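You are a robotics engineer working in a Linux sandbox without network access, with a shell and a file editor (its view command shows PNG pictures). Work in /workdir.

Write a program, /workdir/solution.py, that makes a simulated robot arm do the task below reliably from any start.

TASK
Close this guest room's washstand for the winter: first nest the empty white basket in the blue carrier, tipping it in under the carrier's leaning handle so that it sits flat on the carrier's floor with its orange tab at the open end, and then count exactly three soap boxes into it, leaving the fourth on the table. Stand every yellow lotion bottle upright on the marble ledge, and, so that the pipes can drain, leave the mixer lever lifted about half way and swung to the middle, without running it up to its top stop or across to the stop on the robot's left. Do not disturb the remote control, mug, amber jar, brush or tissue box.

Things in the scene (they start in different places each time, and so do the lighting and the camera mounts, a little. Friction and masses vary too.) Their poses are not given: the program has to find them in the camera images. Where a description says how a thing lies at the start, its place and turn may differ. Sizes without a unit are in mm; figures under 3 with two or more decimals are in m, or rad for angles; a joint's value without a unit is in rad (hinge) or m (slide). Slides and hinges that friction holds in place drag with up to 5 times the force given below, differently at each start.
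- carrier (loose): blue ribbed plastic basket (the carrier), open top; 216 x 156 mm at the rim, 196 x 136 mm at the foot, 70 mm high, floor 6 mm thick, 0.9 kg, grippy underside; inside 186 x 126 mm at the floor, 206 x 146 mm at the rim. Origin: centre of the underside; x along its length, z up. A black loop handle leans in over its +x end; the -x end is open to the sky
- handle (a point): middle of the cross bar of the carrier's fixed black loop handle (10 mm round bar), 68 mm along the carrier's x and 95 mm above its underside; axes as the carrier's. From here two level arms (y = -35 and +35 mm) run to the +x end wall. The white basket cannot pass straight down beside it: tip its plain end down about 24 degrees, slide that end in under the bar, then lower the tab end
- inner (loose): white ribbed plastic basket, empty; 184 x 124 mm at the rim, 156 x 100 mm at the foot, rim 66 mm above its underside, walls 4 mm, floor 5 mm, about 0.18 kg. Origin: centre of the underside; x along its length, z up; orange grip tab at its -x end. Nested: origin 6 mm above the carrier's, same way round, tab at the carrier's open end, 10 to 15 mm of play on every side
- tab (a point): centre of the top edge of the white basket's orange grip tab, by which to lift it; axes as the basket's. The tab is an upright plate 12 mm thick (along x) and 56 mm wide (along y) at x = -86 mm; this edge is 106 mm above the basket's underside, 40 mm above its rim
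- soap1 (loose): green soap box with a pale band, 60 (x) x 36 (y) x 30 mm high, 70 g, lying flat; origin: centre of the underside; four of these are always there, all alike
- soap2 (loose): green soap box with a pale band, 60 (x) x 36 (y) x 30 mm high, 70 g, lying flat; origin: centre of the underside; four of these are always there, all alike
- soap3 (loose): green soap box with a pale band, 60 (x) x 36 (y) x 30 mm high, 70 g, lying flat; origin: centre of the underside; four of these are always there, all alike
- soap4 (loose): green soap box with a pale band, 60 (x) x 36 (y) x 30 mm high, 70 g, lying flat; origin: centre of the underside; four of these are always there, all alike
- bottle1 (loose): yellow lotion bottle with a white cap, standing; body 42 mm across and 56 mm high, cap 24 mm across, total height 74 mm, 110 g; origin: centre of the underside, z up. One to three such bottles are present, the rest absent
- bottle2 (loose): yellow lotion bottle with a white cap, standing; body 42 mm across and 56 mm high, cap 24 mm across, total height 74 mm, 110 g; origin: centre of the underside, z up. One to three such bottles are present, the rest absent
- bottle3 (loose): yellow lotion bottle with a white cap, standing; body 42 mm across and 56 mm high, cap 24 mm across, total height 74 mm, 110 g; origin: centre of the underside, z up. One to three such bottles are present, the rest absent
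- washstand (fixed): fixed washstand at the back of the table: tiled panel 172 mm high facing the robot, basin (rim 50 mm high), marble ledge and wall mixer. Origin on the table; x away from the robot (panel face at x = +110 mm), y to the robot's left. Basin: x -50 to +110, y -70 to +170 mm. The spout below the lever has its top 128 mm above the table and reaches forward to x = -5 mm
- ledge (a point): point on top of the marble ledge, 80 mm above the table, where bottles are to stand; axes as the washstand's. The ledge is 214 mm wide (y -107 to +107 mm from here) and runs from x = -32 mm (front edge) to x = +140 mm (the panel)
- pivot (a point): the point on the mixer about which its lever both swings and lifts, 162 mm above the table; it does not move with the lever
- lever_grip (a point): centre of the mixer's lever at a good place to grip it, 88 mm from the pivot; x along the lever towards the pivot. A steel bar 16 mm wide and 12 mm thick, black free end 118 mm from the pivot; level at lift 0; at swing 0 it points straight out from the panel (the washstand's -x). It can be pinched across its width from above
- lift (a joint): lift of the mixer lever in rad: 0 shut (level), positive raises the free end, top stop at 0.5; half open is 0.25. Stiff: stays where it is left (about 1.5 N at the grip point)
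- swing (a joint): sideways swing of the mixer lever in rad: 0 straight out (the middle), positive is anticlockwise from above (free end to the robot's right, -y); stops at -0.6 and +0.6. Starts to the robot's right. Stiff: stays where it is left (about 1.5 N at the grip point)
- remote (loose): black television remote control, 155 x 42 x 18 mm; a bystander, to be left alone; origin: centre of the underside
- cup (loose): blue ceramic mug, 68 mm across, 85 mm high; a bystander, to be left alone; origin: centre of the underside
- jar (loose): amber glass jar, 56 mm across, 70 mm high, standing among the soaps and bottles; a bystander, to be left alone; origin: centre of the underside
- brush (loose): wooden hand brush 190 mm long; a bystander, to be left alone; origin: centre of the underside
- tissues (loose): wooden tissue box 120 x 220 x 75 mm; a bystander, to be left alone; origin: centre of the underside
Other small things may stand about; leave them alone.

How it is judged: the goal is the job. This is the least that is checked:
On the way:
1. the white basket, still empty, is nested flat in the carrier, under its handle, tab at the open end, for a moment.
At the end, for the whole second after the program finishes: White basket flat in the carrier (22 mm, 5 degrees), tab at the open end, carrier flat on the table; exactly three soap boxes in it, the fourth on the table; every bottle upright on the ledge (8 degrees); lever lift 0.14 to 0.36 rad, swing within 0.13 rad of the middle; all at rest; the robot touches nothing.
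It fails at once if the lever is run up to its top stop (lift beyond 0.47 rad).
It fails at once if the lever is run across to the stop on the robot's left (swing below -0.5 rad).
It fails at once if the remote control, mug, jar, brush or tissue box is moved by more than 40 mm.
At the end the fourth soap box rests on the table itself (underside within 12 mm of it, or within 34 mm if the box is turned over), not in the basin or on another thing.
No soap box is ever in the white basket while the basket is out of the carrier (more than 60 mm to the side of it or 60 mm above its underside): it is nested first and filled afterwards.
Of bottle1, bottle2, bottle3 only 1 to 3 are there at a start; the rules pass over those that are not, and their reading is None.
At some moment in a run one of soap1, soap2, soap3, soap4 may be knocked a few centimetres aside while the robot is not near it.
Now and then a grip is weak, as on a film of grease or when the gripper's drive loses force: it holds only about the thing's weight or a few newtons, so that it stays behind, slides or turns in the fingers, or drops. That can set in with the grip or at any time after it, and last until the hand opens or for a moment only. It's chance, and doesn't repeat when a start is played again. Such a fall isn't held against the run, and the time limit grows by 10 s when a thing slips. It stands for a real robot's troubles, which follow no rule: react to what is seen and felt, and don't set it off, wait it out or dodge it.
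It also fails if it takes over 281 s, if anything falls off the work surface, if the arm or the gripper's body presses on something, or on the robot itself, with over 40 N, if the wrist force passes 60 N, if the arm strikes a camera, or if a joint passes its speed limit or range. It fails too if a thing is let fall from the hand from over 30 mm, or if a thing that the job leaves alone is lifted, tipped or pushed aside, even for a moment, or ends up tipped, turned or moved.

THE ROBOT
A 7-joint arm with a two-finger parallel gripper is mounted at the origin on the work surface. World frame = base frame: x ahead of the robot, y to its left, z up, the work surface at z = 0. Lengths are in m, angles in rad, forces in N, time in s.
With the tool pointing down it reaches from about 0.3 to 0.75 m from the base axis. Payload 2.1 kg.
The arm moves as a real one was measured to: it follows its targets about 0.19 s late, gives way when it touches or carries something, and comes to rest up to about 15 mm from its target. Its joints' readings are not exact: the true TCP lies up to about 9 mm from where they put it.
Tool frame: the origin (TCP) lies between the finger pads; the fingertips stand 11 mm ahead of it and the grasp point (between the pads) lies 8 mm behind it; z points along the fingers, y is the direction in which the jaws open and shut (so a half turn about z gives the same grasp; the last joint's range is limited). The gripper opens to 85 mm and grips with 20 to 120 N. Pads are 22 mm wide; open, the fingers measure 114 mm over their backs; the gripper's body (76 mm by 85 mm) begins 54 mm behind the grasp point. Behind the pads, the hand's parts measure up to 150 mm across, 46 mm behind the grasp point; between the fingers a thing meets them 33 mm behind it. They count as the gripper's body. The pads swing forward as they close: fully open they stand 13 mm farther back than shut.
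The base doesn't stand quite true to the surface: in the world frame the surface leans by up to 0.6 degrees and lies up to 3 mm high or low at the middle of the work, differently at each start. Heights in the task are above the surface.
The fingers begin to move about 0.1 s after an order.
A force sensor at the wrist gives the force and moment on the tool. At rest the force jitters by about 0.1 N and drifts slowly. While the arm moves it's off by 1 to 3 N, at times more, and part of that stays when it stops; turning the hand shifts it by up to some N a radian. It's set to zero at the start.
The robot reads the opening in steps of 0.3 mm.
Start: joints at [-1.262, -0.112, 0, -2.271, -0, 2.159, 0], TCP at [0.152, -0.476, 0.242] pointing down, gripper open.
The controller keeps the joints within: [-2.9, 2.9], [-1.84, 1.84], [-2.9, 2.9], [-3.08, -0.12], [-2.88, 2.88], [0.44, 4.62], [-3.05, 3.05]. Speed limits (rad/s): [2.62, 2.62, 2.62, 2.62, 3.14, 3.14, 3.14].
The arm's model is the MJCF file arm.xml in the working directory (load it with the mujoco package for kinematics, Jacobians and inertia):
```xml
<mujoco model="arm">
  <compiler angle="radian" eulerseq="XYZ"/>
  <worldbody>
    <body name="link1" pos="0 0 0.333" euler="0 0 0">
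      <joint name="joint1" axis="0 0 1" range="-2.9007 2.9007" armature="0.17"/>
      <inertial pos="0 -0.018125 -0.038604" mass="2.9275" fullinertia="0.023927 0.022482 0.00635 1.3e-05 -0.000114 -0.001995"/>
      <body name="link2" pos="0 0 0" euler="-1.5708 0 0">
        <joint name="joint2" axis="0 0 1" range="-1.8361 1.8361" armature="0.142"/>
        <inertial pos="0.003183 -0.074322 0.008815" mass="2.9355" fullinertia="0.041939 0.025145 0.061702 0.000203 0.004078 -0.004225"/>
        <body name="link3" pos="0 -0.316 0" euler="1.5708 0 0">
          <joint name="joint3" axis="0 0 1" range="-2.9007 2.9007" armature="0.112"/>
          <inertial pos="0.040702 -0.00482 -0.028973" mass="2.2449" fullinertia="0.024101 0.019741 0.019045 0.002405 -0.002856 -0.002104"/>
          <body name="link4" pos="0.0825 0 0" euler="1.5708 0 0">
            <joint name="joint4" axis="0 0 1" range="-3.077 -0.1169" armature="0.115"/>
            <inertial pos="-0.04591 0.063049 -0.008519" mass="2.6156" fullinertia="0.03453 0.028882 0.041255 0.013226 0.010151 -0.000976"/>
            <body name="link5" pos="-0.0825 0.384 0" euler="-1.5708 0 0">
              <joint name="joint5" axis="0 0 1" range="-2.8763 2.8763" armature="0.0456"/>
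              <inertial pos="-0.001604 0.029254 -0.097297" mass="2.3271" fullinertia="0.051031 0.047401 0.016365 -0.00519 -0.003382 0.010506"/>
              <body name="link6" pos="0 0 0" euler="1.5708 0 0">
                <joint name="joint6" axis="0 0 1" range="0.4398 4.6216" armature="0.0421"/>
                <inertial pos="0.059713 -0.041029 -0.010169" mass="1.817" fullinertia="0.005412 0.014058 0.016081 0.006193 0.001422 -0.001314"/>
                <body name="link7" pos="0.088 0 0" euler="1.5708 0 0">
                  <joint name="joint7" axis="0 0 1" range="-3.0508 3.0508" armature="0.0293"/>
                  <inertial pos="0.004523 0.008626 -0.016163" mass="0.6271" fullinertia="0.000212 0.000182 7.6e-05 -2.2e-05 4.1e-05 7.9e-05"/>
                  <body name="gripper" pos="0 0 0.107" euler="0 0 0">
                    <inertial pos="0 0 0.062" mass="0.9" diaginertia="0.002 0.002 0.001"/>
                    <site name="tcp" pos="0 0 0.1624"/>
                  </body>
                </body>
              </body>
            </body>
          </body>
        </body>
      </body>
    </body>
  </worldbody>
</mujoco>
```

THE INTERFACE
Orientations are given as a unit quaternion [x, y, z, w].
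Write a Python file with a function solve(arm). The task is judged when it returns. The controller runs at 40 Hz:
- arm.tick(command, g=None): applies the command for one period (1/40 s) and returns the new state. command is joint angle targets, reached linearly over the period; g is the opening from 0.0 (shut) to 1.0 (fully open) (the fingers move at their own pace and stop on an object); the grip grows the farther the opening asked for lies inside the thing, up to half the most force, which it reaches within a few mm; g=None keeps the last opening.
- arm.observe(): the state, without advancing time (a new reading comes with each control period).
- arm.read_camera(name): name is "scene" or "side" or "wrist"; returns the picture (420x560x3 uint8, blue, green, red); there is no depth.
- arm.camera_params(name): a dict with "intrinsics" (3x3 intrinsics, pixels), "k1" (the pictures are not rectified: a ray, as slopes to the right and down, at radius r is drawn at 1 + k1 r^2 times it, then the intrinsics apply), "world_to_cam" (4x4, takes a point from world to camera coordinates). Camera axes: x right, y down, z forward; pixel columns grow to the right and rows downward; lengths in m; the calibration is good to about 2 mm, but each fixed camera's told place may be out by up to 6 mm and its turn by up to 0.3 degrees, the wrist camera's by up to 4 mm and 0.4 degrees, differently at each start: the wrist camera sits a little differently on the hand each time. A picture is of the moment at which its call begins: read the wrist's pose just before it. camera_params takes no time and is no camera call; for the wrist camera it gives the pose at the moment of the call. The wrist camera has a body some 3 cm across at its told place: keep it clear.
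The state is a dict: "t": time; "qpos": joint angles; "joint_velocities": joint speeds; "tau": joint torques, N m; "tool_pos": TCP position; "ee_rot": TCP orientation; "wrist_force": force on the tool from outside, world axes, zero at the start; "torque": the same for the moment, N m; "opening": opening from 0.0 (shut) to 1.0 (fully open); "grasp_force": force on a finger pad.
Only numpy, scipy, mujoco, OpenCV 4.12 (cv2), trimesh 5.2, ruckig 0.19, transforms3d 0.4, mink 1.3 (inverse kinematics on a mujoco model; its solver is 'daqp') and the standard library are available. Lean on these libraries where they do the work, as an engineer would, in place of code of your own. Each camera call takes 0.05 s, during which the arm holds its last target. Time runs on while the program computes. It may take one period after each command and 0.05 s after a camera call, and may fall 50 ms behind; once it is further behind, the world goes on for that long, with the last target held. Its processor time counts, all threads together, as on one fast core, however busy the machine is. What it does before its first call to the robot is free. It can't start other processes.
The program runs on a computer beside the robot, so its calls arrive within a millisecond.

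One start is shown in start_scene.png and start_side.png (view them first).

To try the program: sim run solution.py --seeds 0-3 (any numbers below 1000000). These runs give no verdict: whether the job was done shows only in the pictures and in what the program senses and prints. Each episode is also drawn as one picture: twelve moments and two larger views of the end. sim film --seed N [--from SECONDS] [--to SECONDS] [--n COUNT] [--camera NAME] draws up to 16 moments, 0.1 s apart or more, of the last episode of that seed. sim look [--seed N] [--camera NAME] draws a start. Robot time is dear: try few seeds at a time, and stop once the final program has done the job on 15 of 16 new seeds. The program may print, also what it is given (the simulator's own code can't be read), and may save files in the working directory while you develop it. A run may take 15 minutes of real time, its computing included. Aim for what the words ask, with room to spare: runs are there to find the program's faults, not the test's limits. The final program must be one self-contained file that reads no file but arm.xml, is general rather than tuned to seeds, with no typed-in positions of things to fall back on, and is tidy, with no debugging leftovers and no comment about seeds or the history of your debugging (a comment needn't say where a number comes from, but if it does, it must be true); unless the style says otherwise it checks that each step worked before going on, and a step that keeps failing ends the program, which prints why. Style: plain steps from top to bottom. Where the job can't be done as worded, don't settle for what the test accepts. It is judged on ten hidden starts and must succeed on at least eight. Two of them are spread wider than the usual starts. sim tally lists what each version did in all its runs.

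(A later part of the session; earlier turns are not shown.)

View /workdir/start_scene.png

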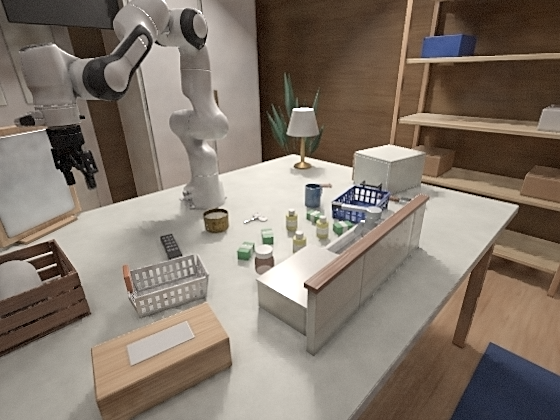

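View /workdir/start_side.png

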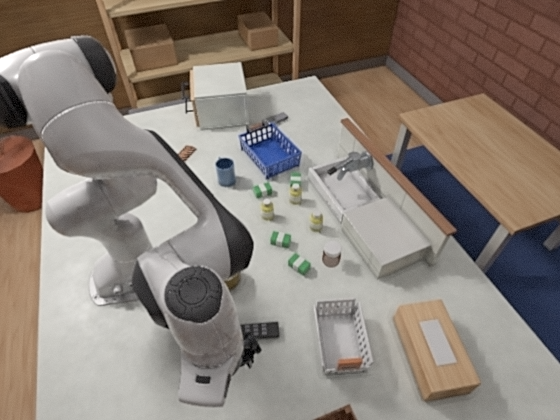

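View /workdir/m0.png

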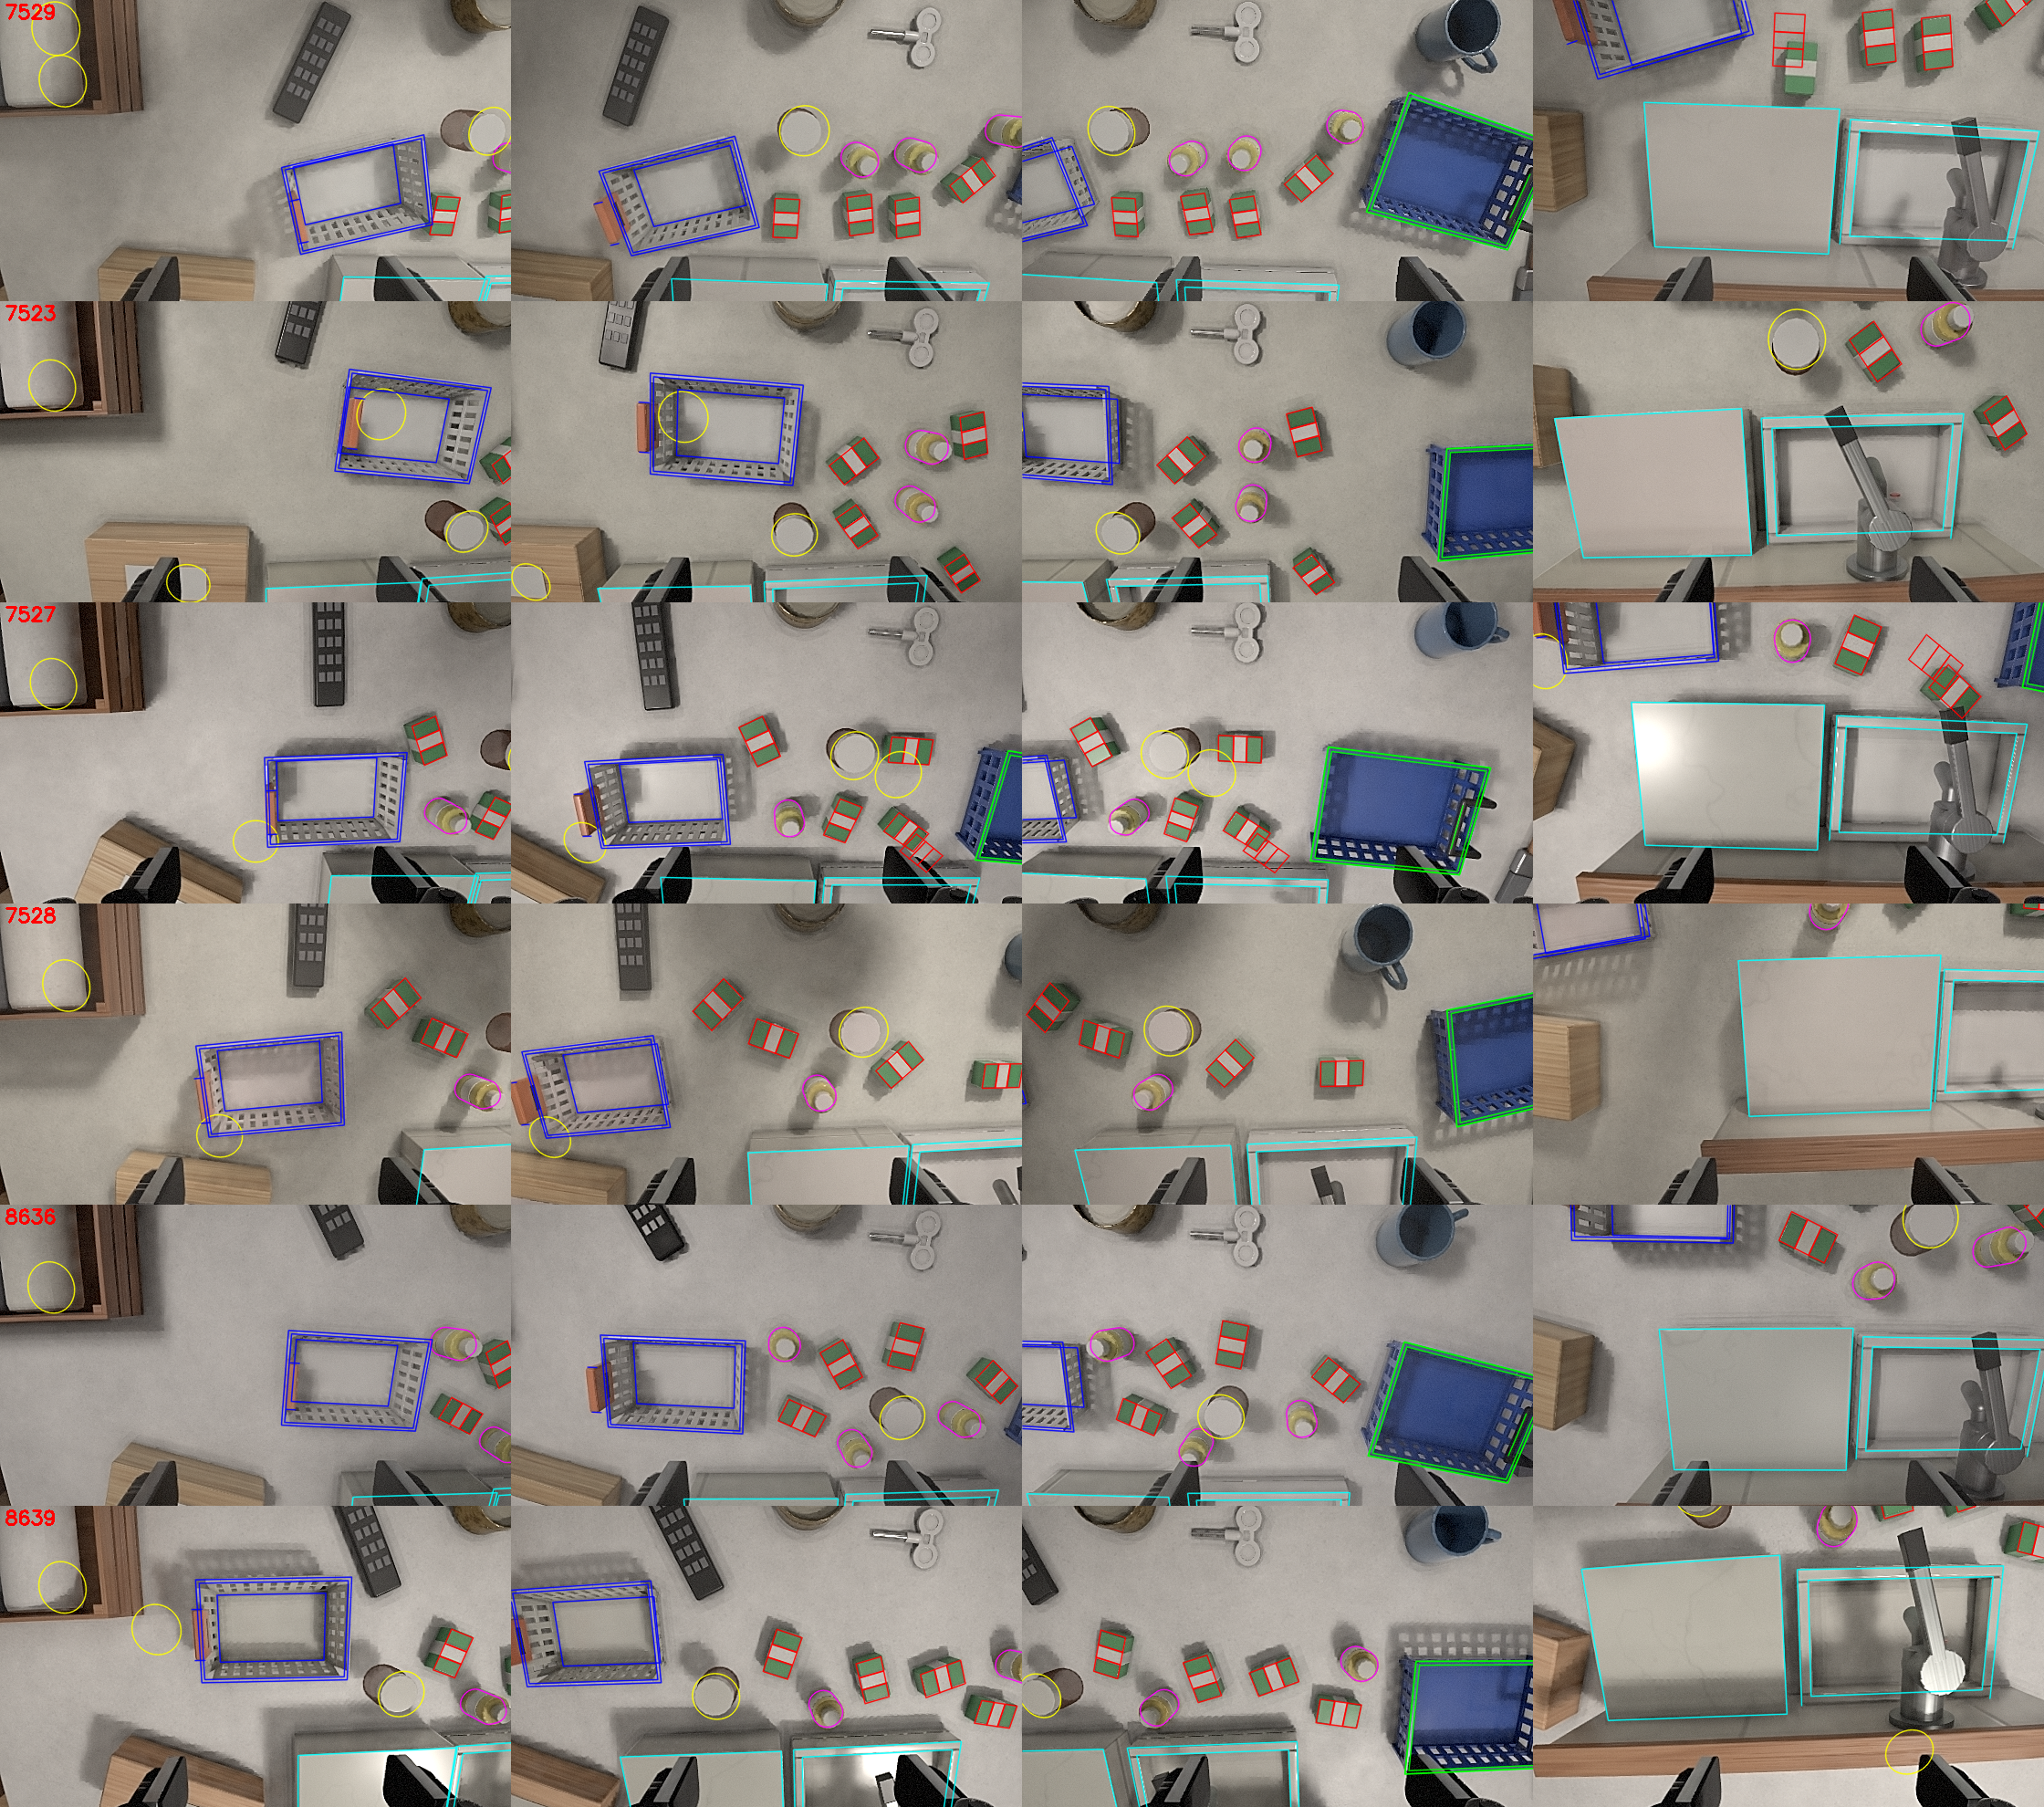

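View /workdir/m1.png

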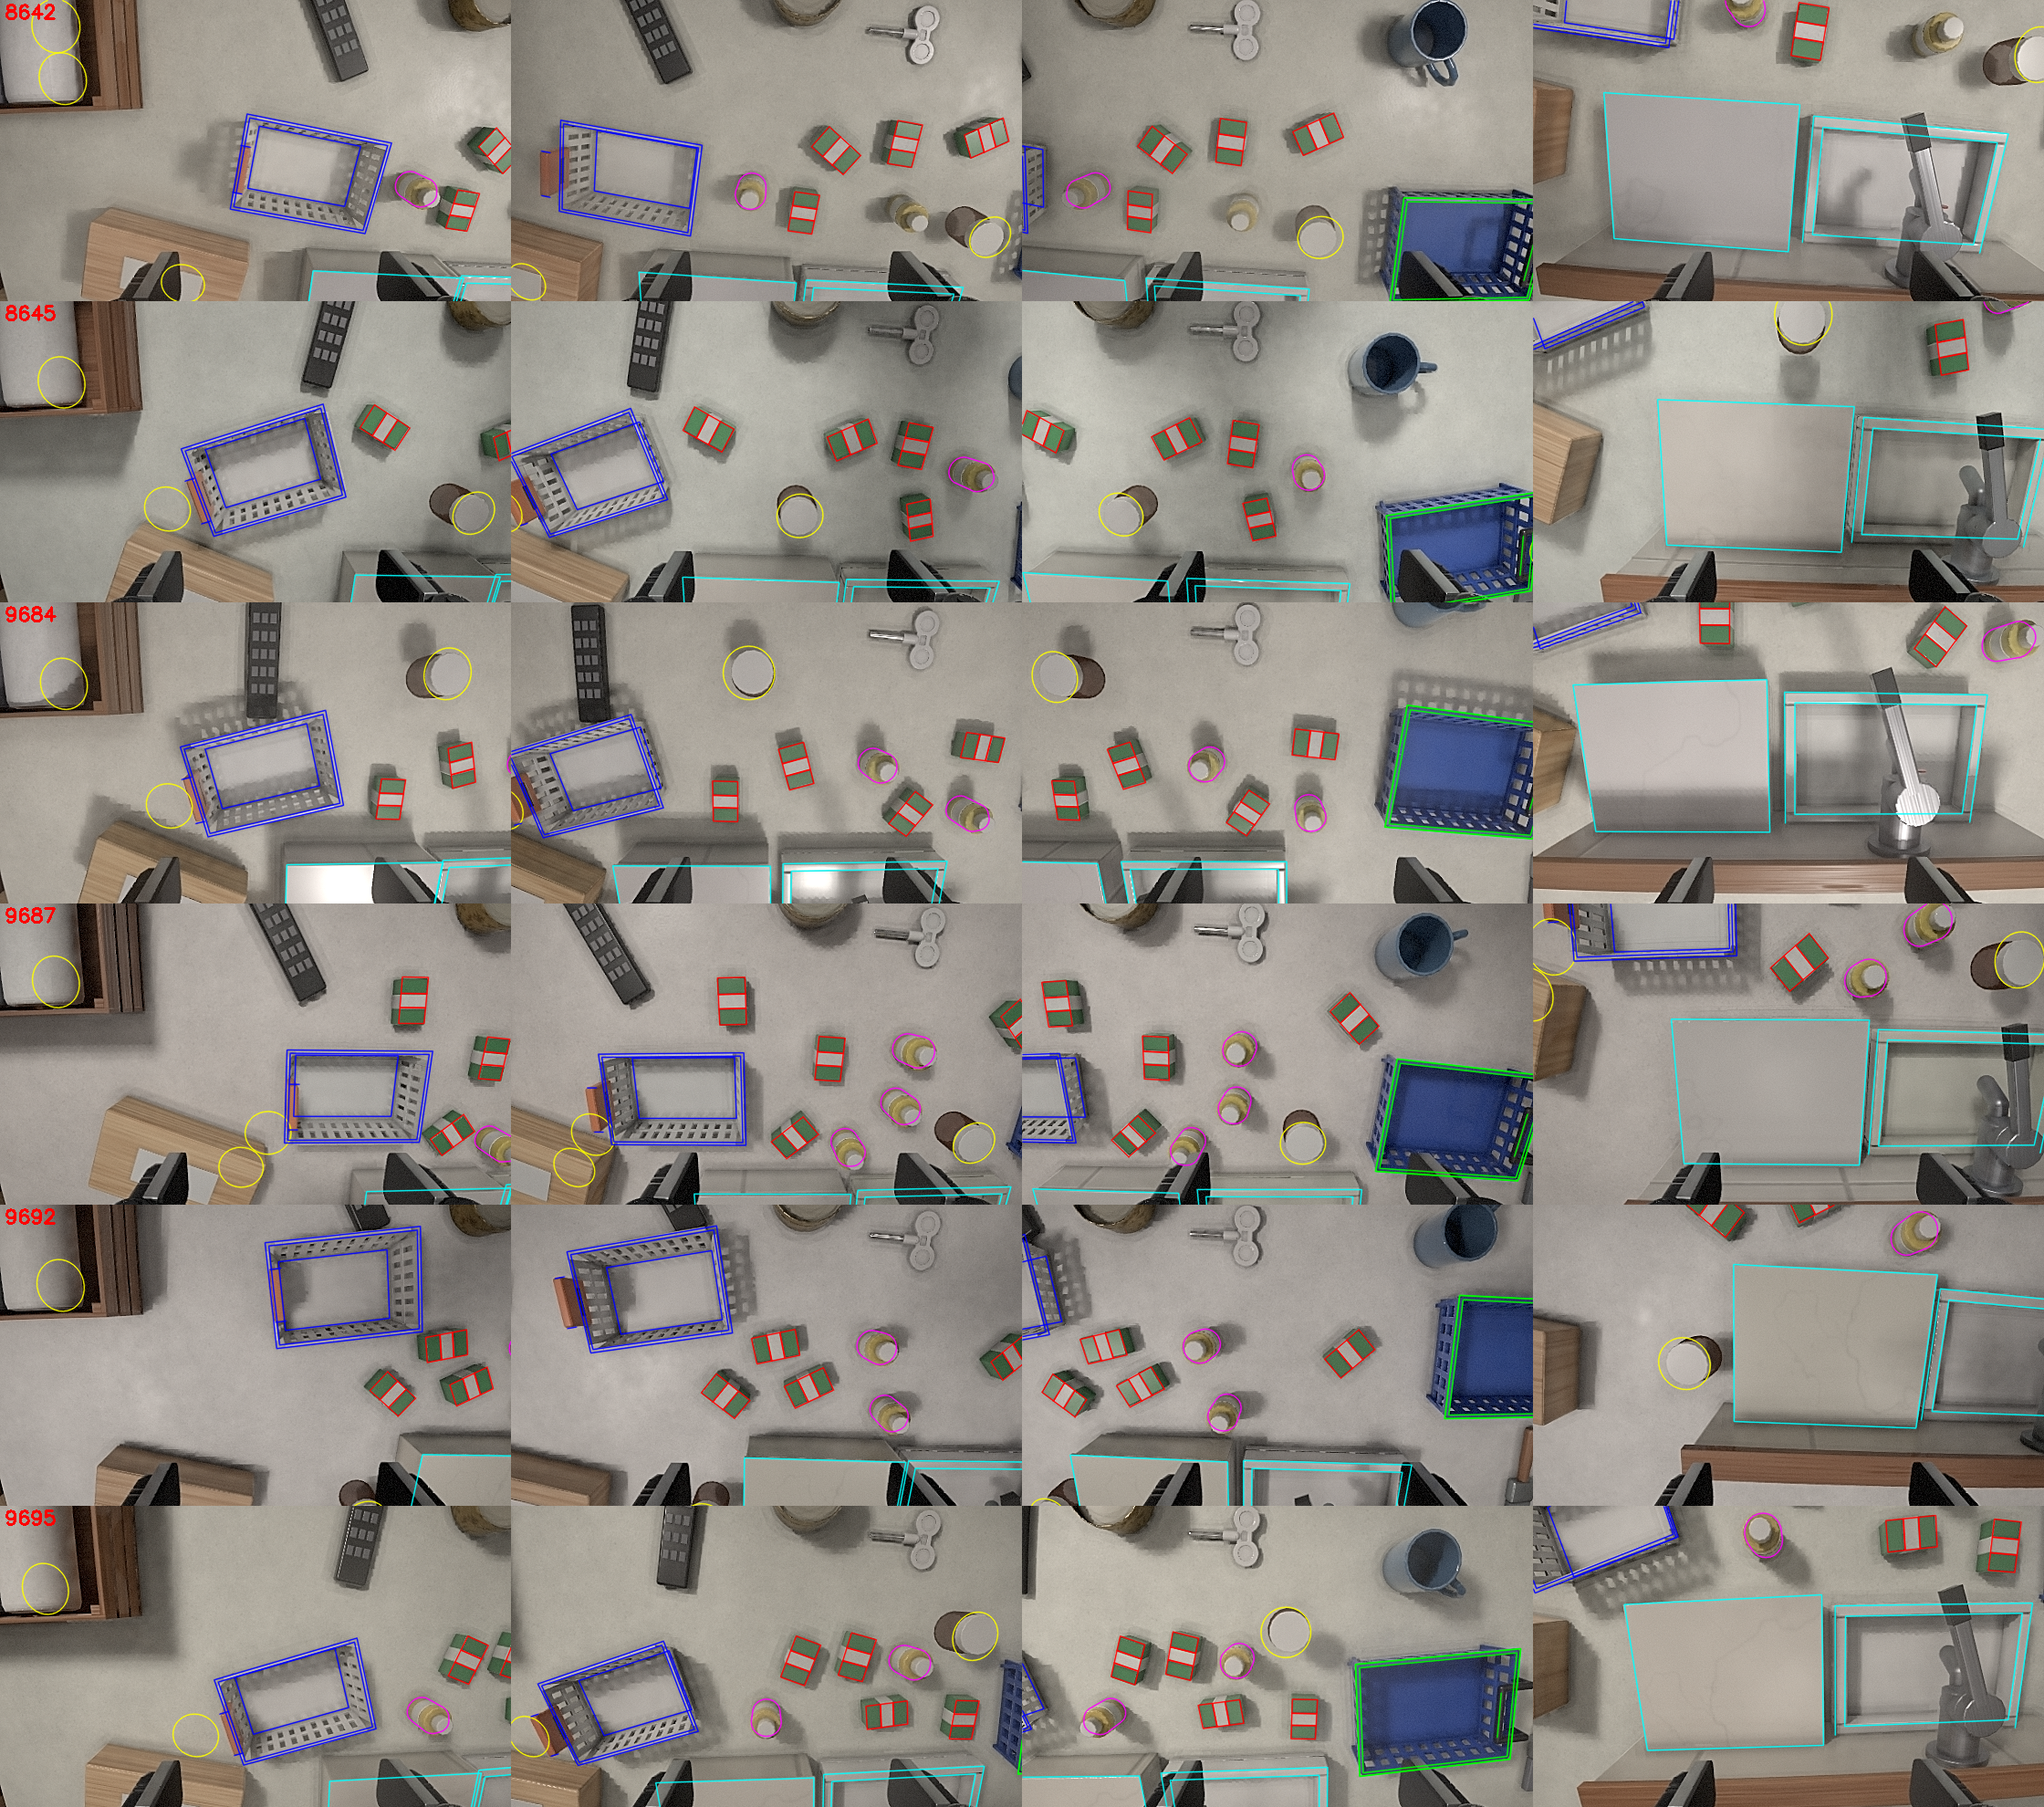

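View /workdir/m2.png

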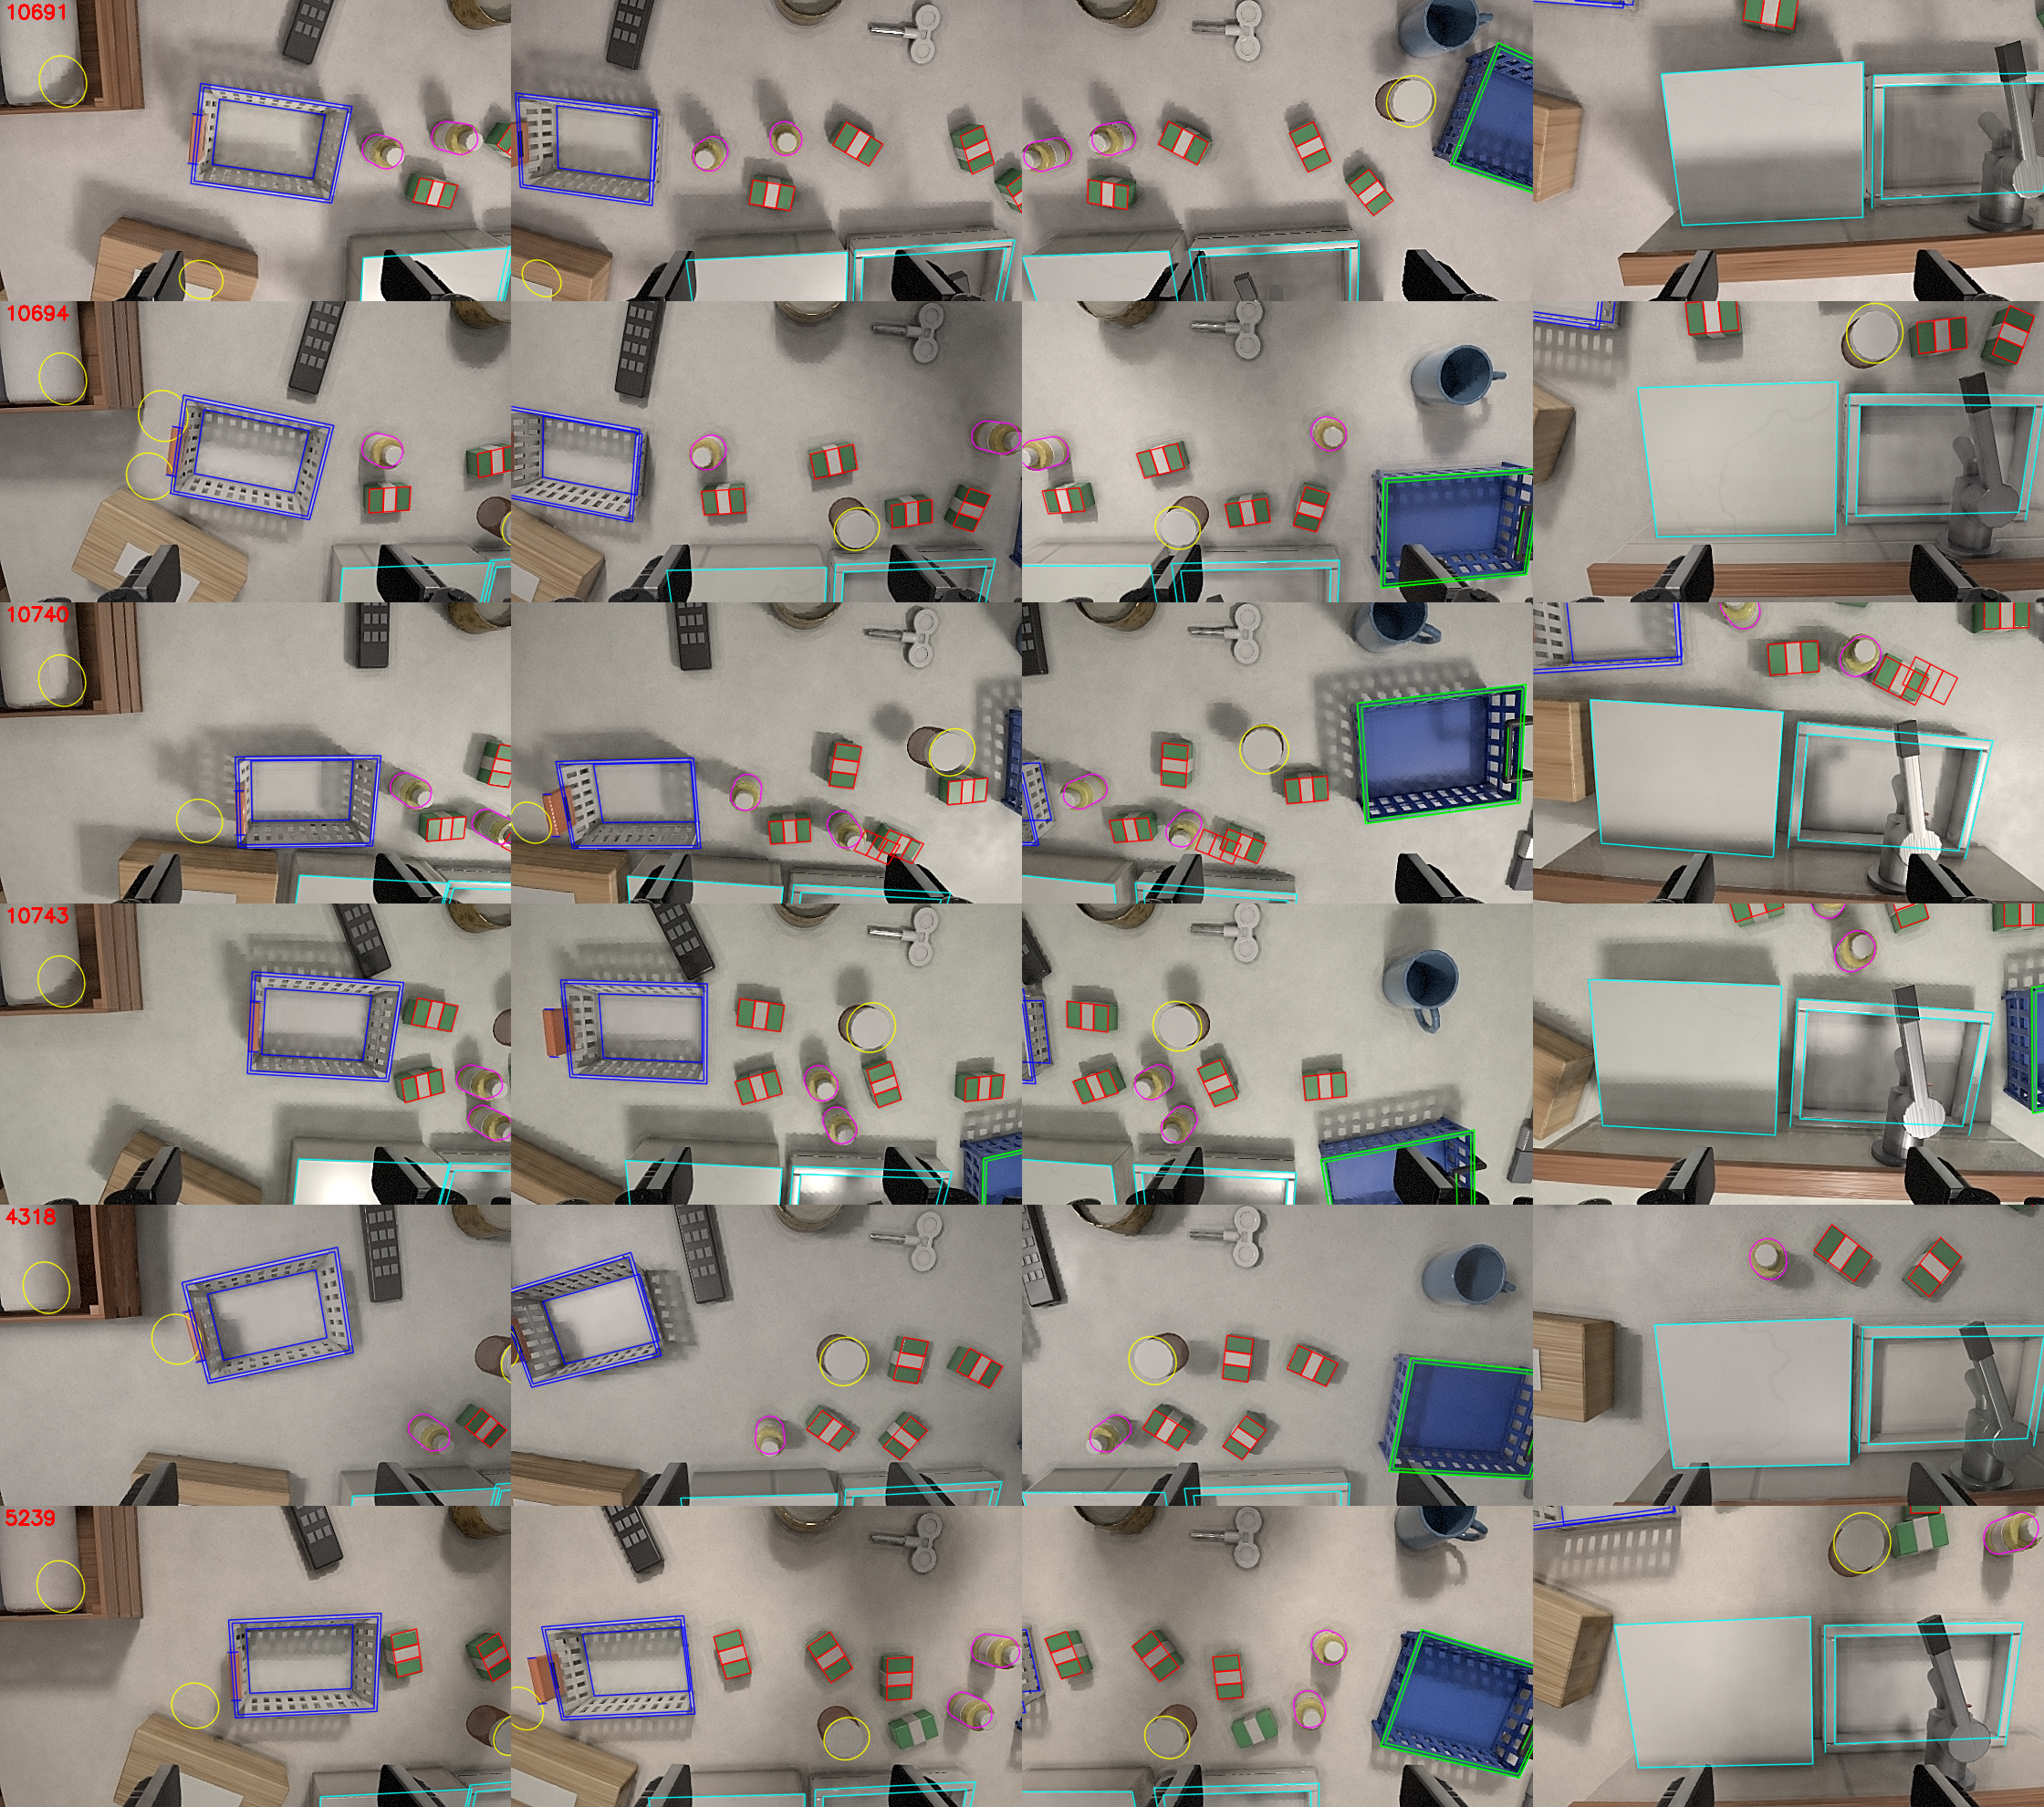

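```bash
cd /workdir && cat > d3.py <<'E'
exec(open('off.py').read())
S=[7529,7523,7527,7528,8636,8639,8642,8645,9684,9687,9692,9695,10691,10694,10740,10743,4318,5239,24431,24432,24433,24434,11076,13451,2100]
rows=[]
for n in S:
    V,L,t=load(n);V=V[:6]
    b=find_bottles(V,0)
    if n==8642: b.append(pose(.531,.108))
    H=[];
    for T in b:
        for v in V:
            if v.sees(apply(T,ring(17,53))):
                H.append(np.median(sample(v.hsv,v.project(apply(T,ring(17,53)))[None])[0],0))
    H=np.array(H)
    bg=np.concatenate([v.hsv[:250].reshape(-1,3)[::7] for v in V[1:3]]);bg=bg[(bg[:,0]>=17)&(bg[:,0]<=36)]
    print(n,H.min(0),np.median(H,0),H.max(0),'bg sat pct',np.percentile(bg[:,1],[50,90]),len(bg))
V,L,t=load(8642)
cv2.imwrite('m.png',np.vstack([np.hstack([v.image[:300] for v in V[1:5]]),np.hstack([np.dstack([v.mask('yellow')[:300]*255]*3) for v in V[1:5]]),np.hstack([np.dstack([np.minimum(v.hsv[:300,:,1]*2.5,255)]*3) for v in V[1:5]])]))
E
python d3.py
```

View /workdir/m.png

```text
7529 [ 27.   65.5 140. ] [ 28.  77. 144.] [ 28.   79.  159.5] bg sat pct [ 5. 65.] 4475
7523 [ 23.  71. 110.] [ 23.   89.5 135.2] [ 24.  101.  145.5] bg sat pct [ 2. 36.] 6728
7527 [ 26.5  56.5 127.5] [ 27.  87. 137.] [ 28.   94.5 149. ] bg sat pct [ 2. 24.] 6914
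7528 [ 24.   72.5 141. ] [ 24.   79.  151.5] [ 24.  91. 153.] bg sat pct [ 3. 11.] 11533
8636 [ 25.   72.  120.5] [ 26.   80.5 131.5] [ 27.   89.5 138.5] bg sat pct [ 2. 27.] 7982
8639 [23. 44. 87.] [ 23.   84.5 119. ] [ 24. 103. 135.] bg sat pct [ 7. 52.] 4938
8642 [ 9.  5. 90.] [ 22.   19.8 122.8] [ 26.   70.  141.5] bg sat pct [ 2. 37.] 5504
8645 [ 23.   81.5 105. ] [ 23.   94.  113.5] [ 23.5  98.5 118. ] bg sat pct [2. 8.] 10271
9684 [ 24.5  61.5 125.5] [ 25.  74. 136.] [ 26.  81. 146.] bg sat pct [2. 8.] 8483
9687 [ 25.   94.5 129.5] [ 25.   99.5 135. ] [ 26.  105.5 154.5] bg sat pct [ 2. 58.] 6046
9692 [ 23.   63.5 126. ] [ 23.   95.5 134. ] [ 24.  100.5 147. ] bg sat pct [ 2. 44.] 6202
9695 [ 21.   73.5 106.5] [ 21.   83.  130.8] [ 22.  93. 139.] bg sat pct [ 2. 14.] 11538
10691 [ 25.   87.5 134. ] [ 25.8  89.5 136.2] [ 26.   91.5 143.5] bg sat pct [ 9. 85.] 2803
10694 [ 23.   90.5 101.5] [ 23.   94.  137.2] [ 23.  102.  151.5] bg sat pct [ 2. 63.] 5251
10740 [ 27.   60.5 113.5] [ 28.   78.8 130.5] [ 28.   93.5 140. ] bg sat pct [ 2. 27.] 7967
10743 [ 23.  72. 112.] [ 24.   87.2 125.8] [ 24.   99.5 143.5] bg sat pct [ 3. 47.] 5339
4318 [ 25.  58. 108.] [ 25.5  81.5 137. ] [ 26.   87.5 158. ] bg sat pct [ 2. 28.] 3918
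5239 [ 26.  82. 127.] [ 26.2  83.  137.8] [ 27.   84.5 147.5] bg sat pct [ 2.  59.9] 5512
24431 [ 23.  77. 120.] [ 24.   90.5 135.5] [ 25.  98. 141.] bg sat pct [ 2. 58.] 3968
24432 [ 25.   86.5 132. ] [ 25.5  87.2 136. ] [ 26.  88. 140.] bg sat pct [ 3. 15.] 6066
24433 [ 20.   77.  114.5] [ 20.8  81.2 136. ] [ 21.  91. 143.] bg sat pct [ 2. 43.] 5772
24434 [ 27.   85.5 125.5] [ 28.   86.5 131. ] [ 29.  93. 161.] bg sat pct [ 2. 42.] 3763
11076 [ 22.   64.  121.5] [ 23.   94.5 131.2] [ 24.  101.5 139. ] bg sat pct [ 5. 80.] 3249
13451 [ 27.   69.5 127. ] [ 27.  75. 139.] [ 28.   93.5 163.5] bg sat pct [ 3.  52.8] 3703
2100 [ 22.   76.5 117.5] [ 22.  96. 131.] [ 23.  103.5 140. ] bg sat pct [ 4. 57.] 4707
[ WARN:0@11.606] global loadsave.cpp:1063 imwrite_ Unsupported depth image for selected encoder is fallbacked to CV_8U.
```

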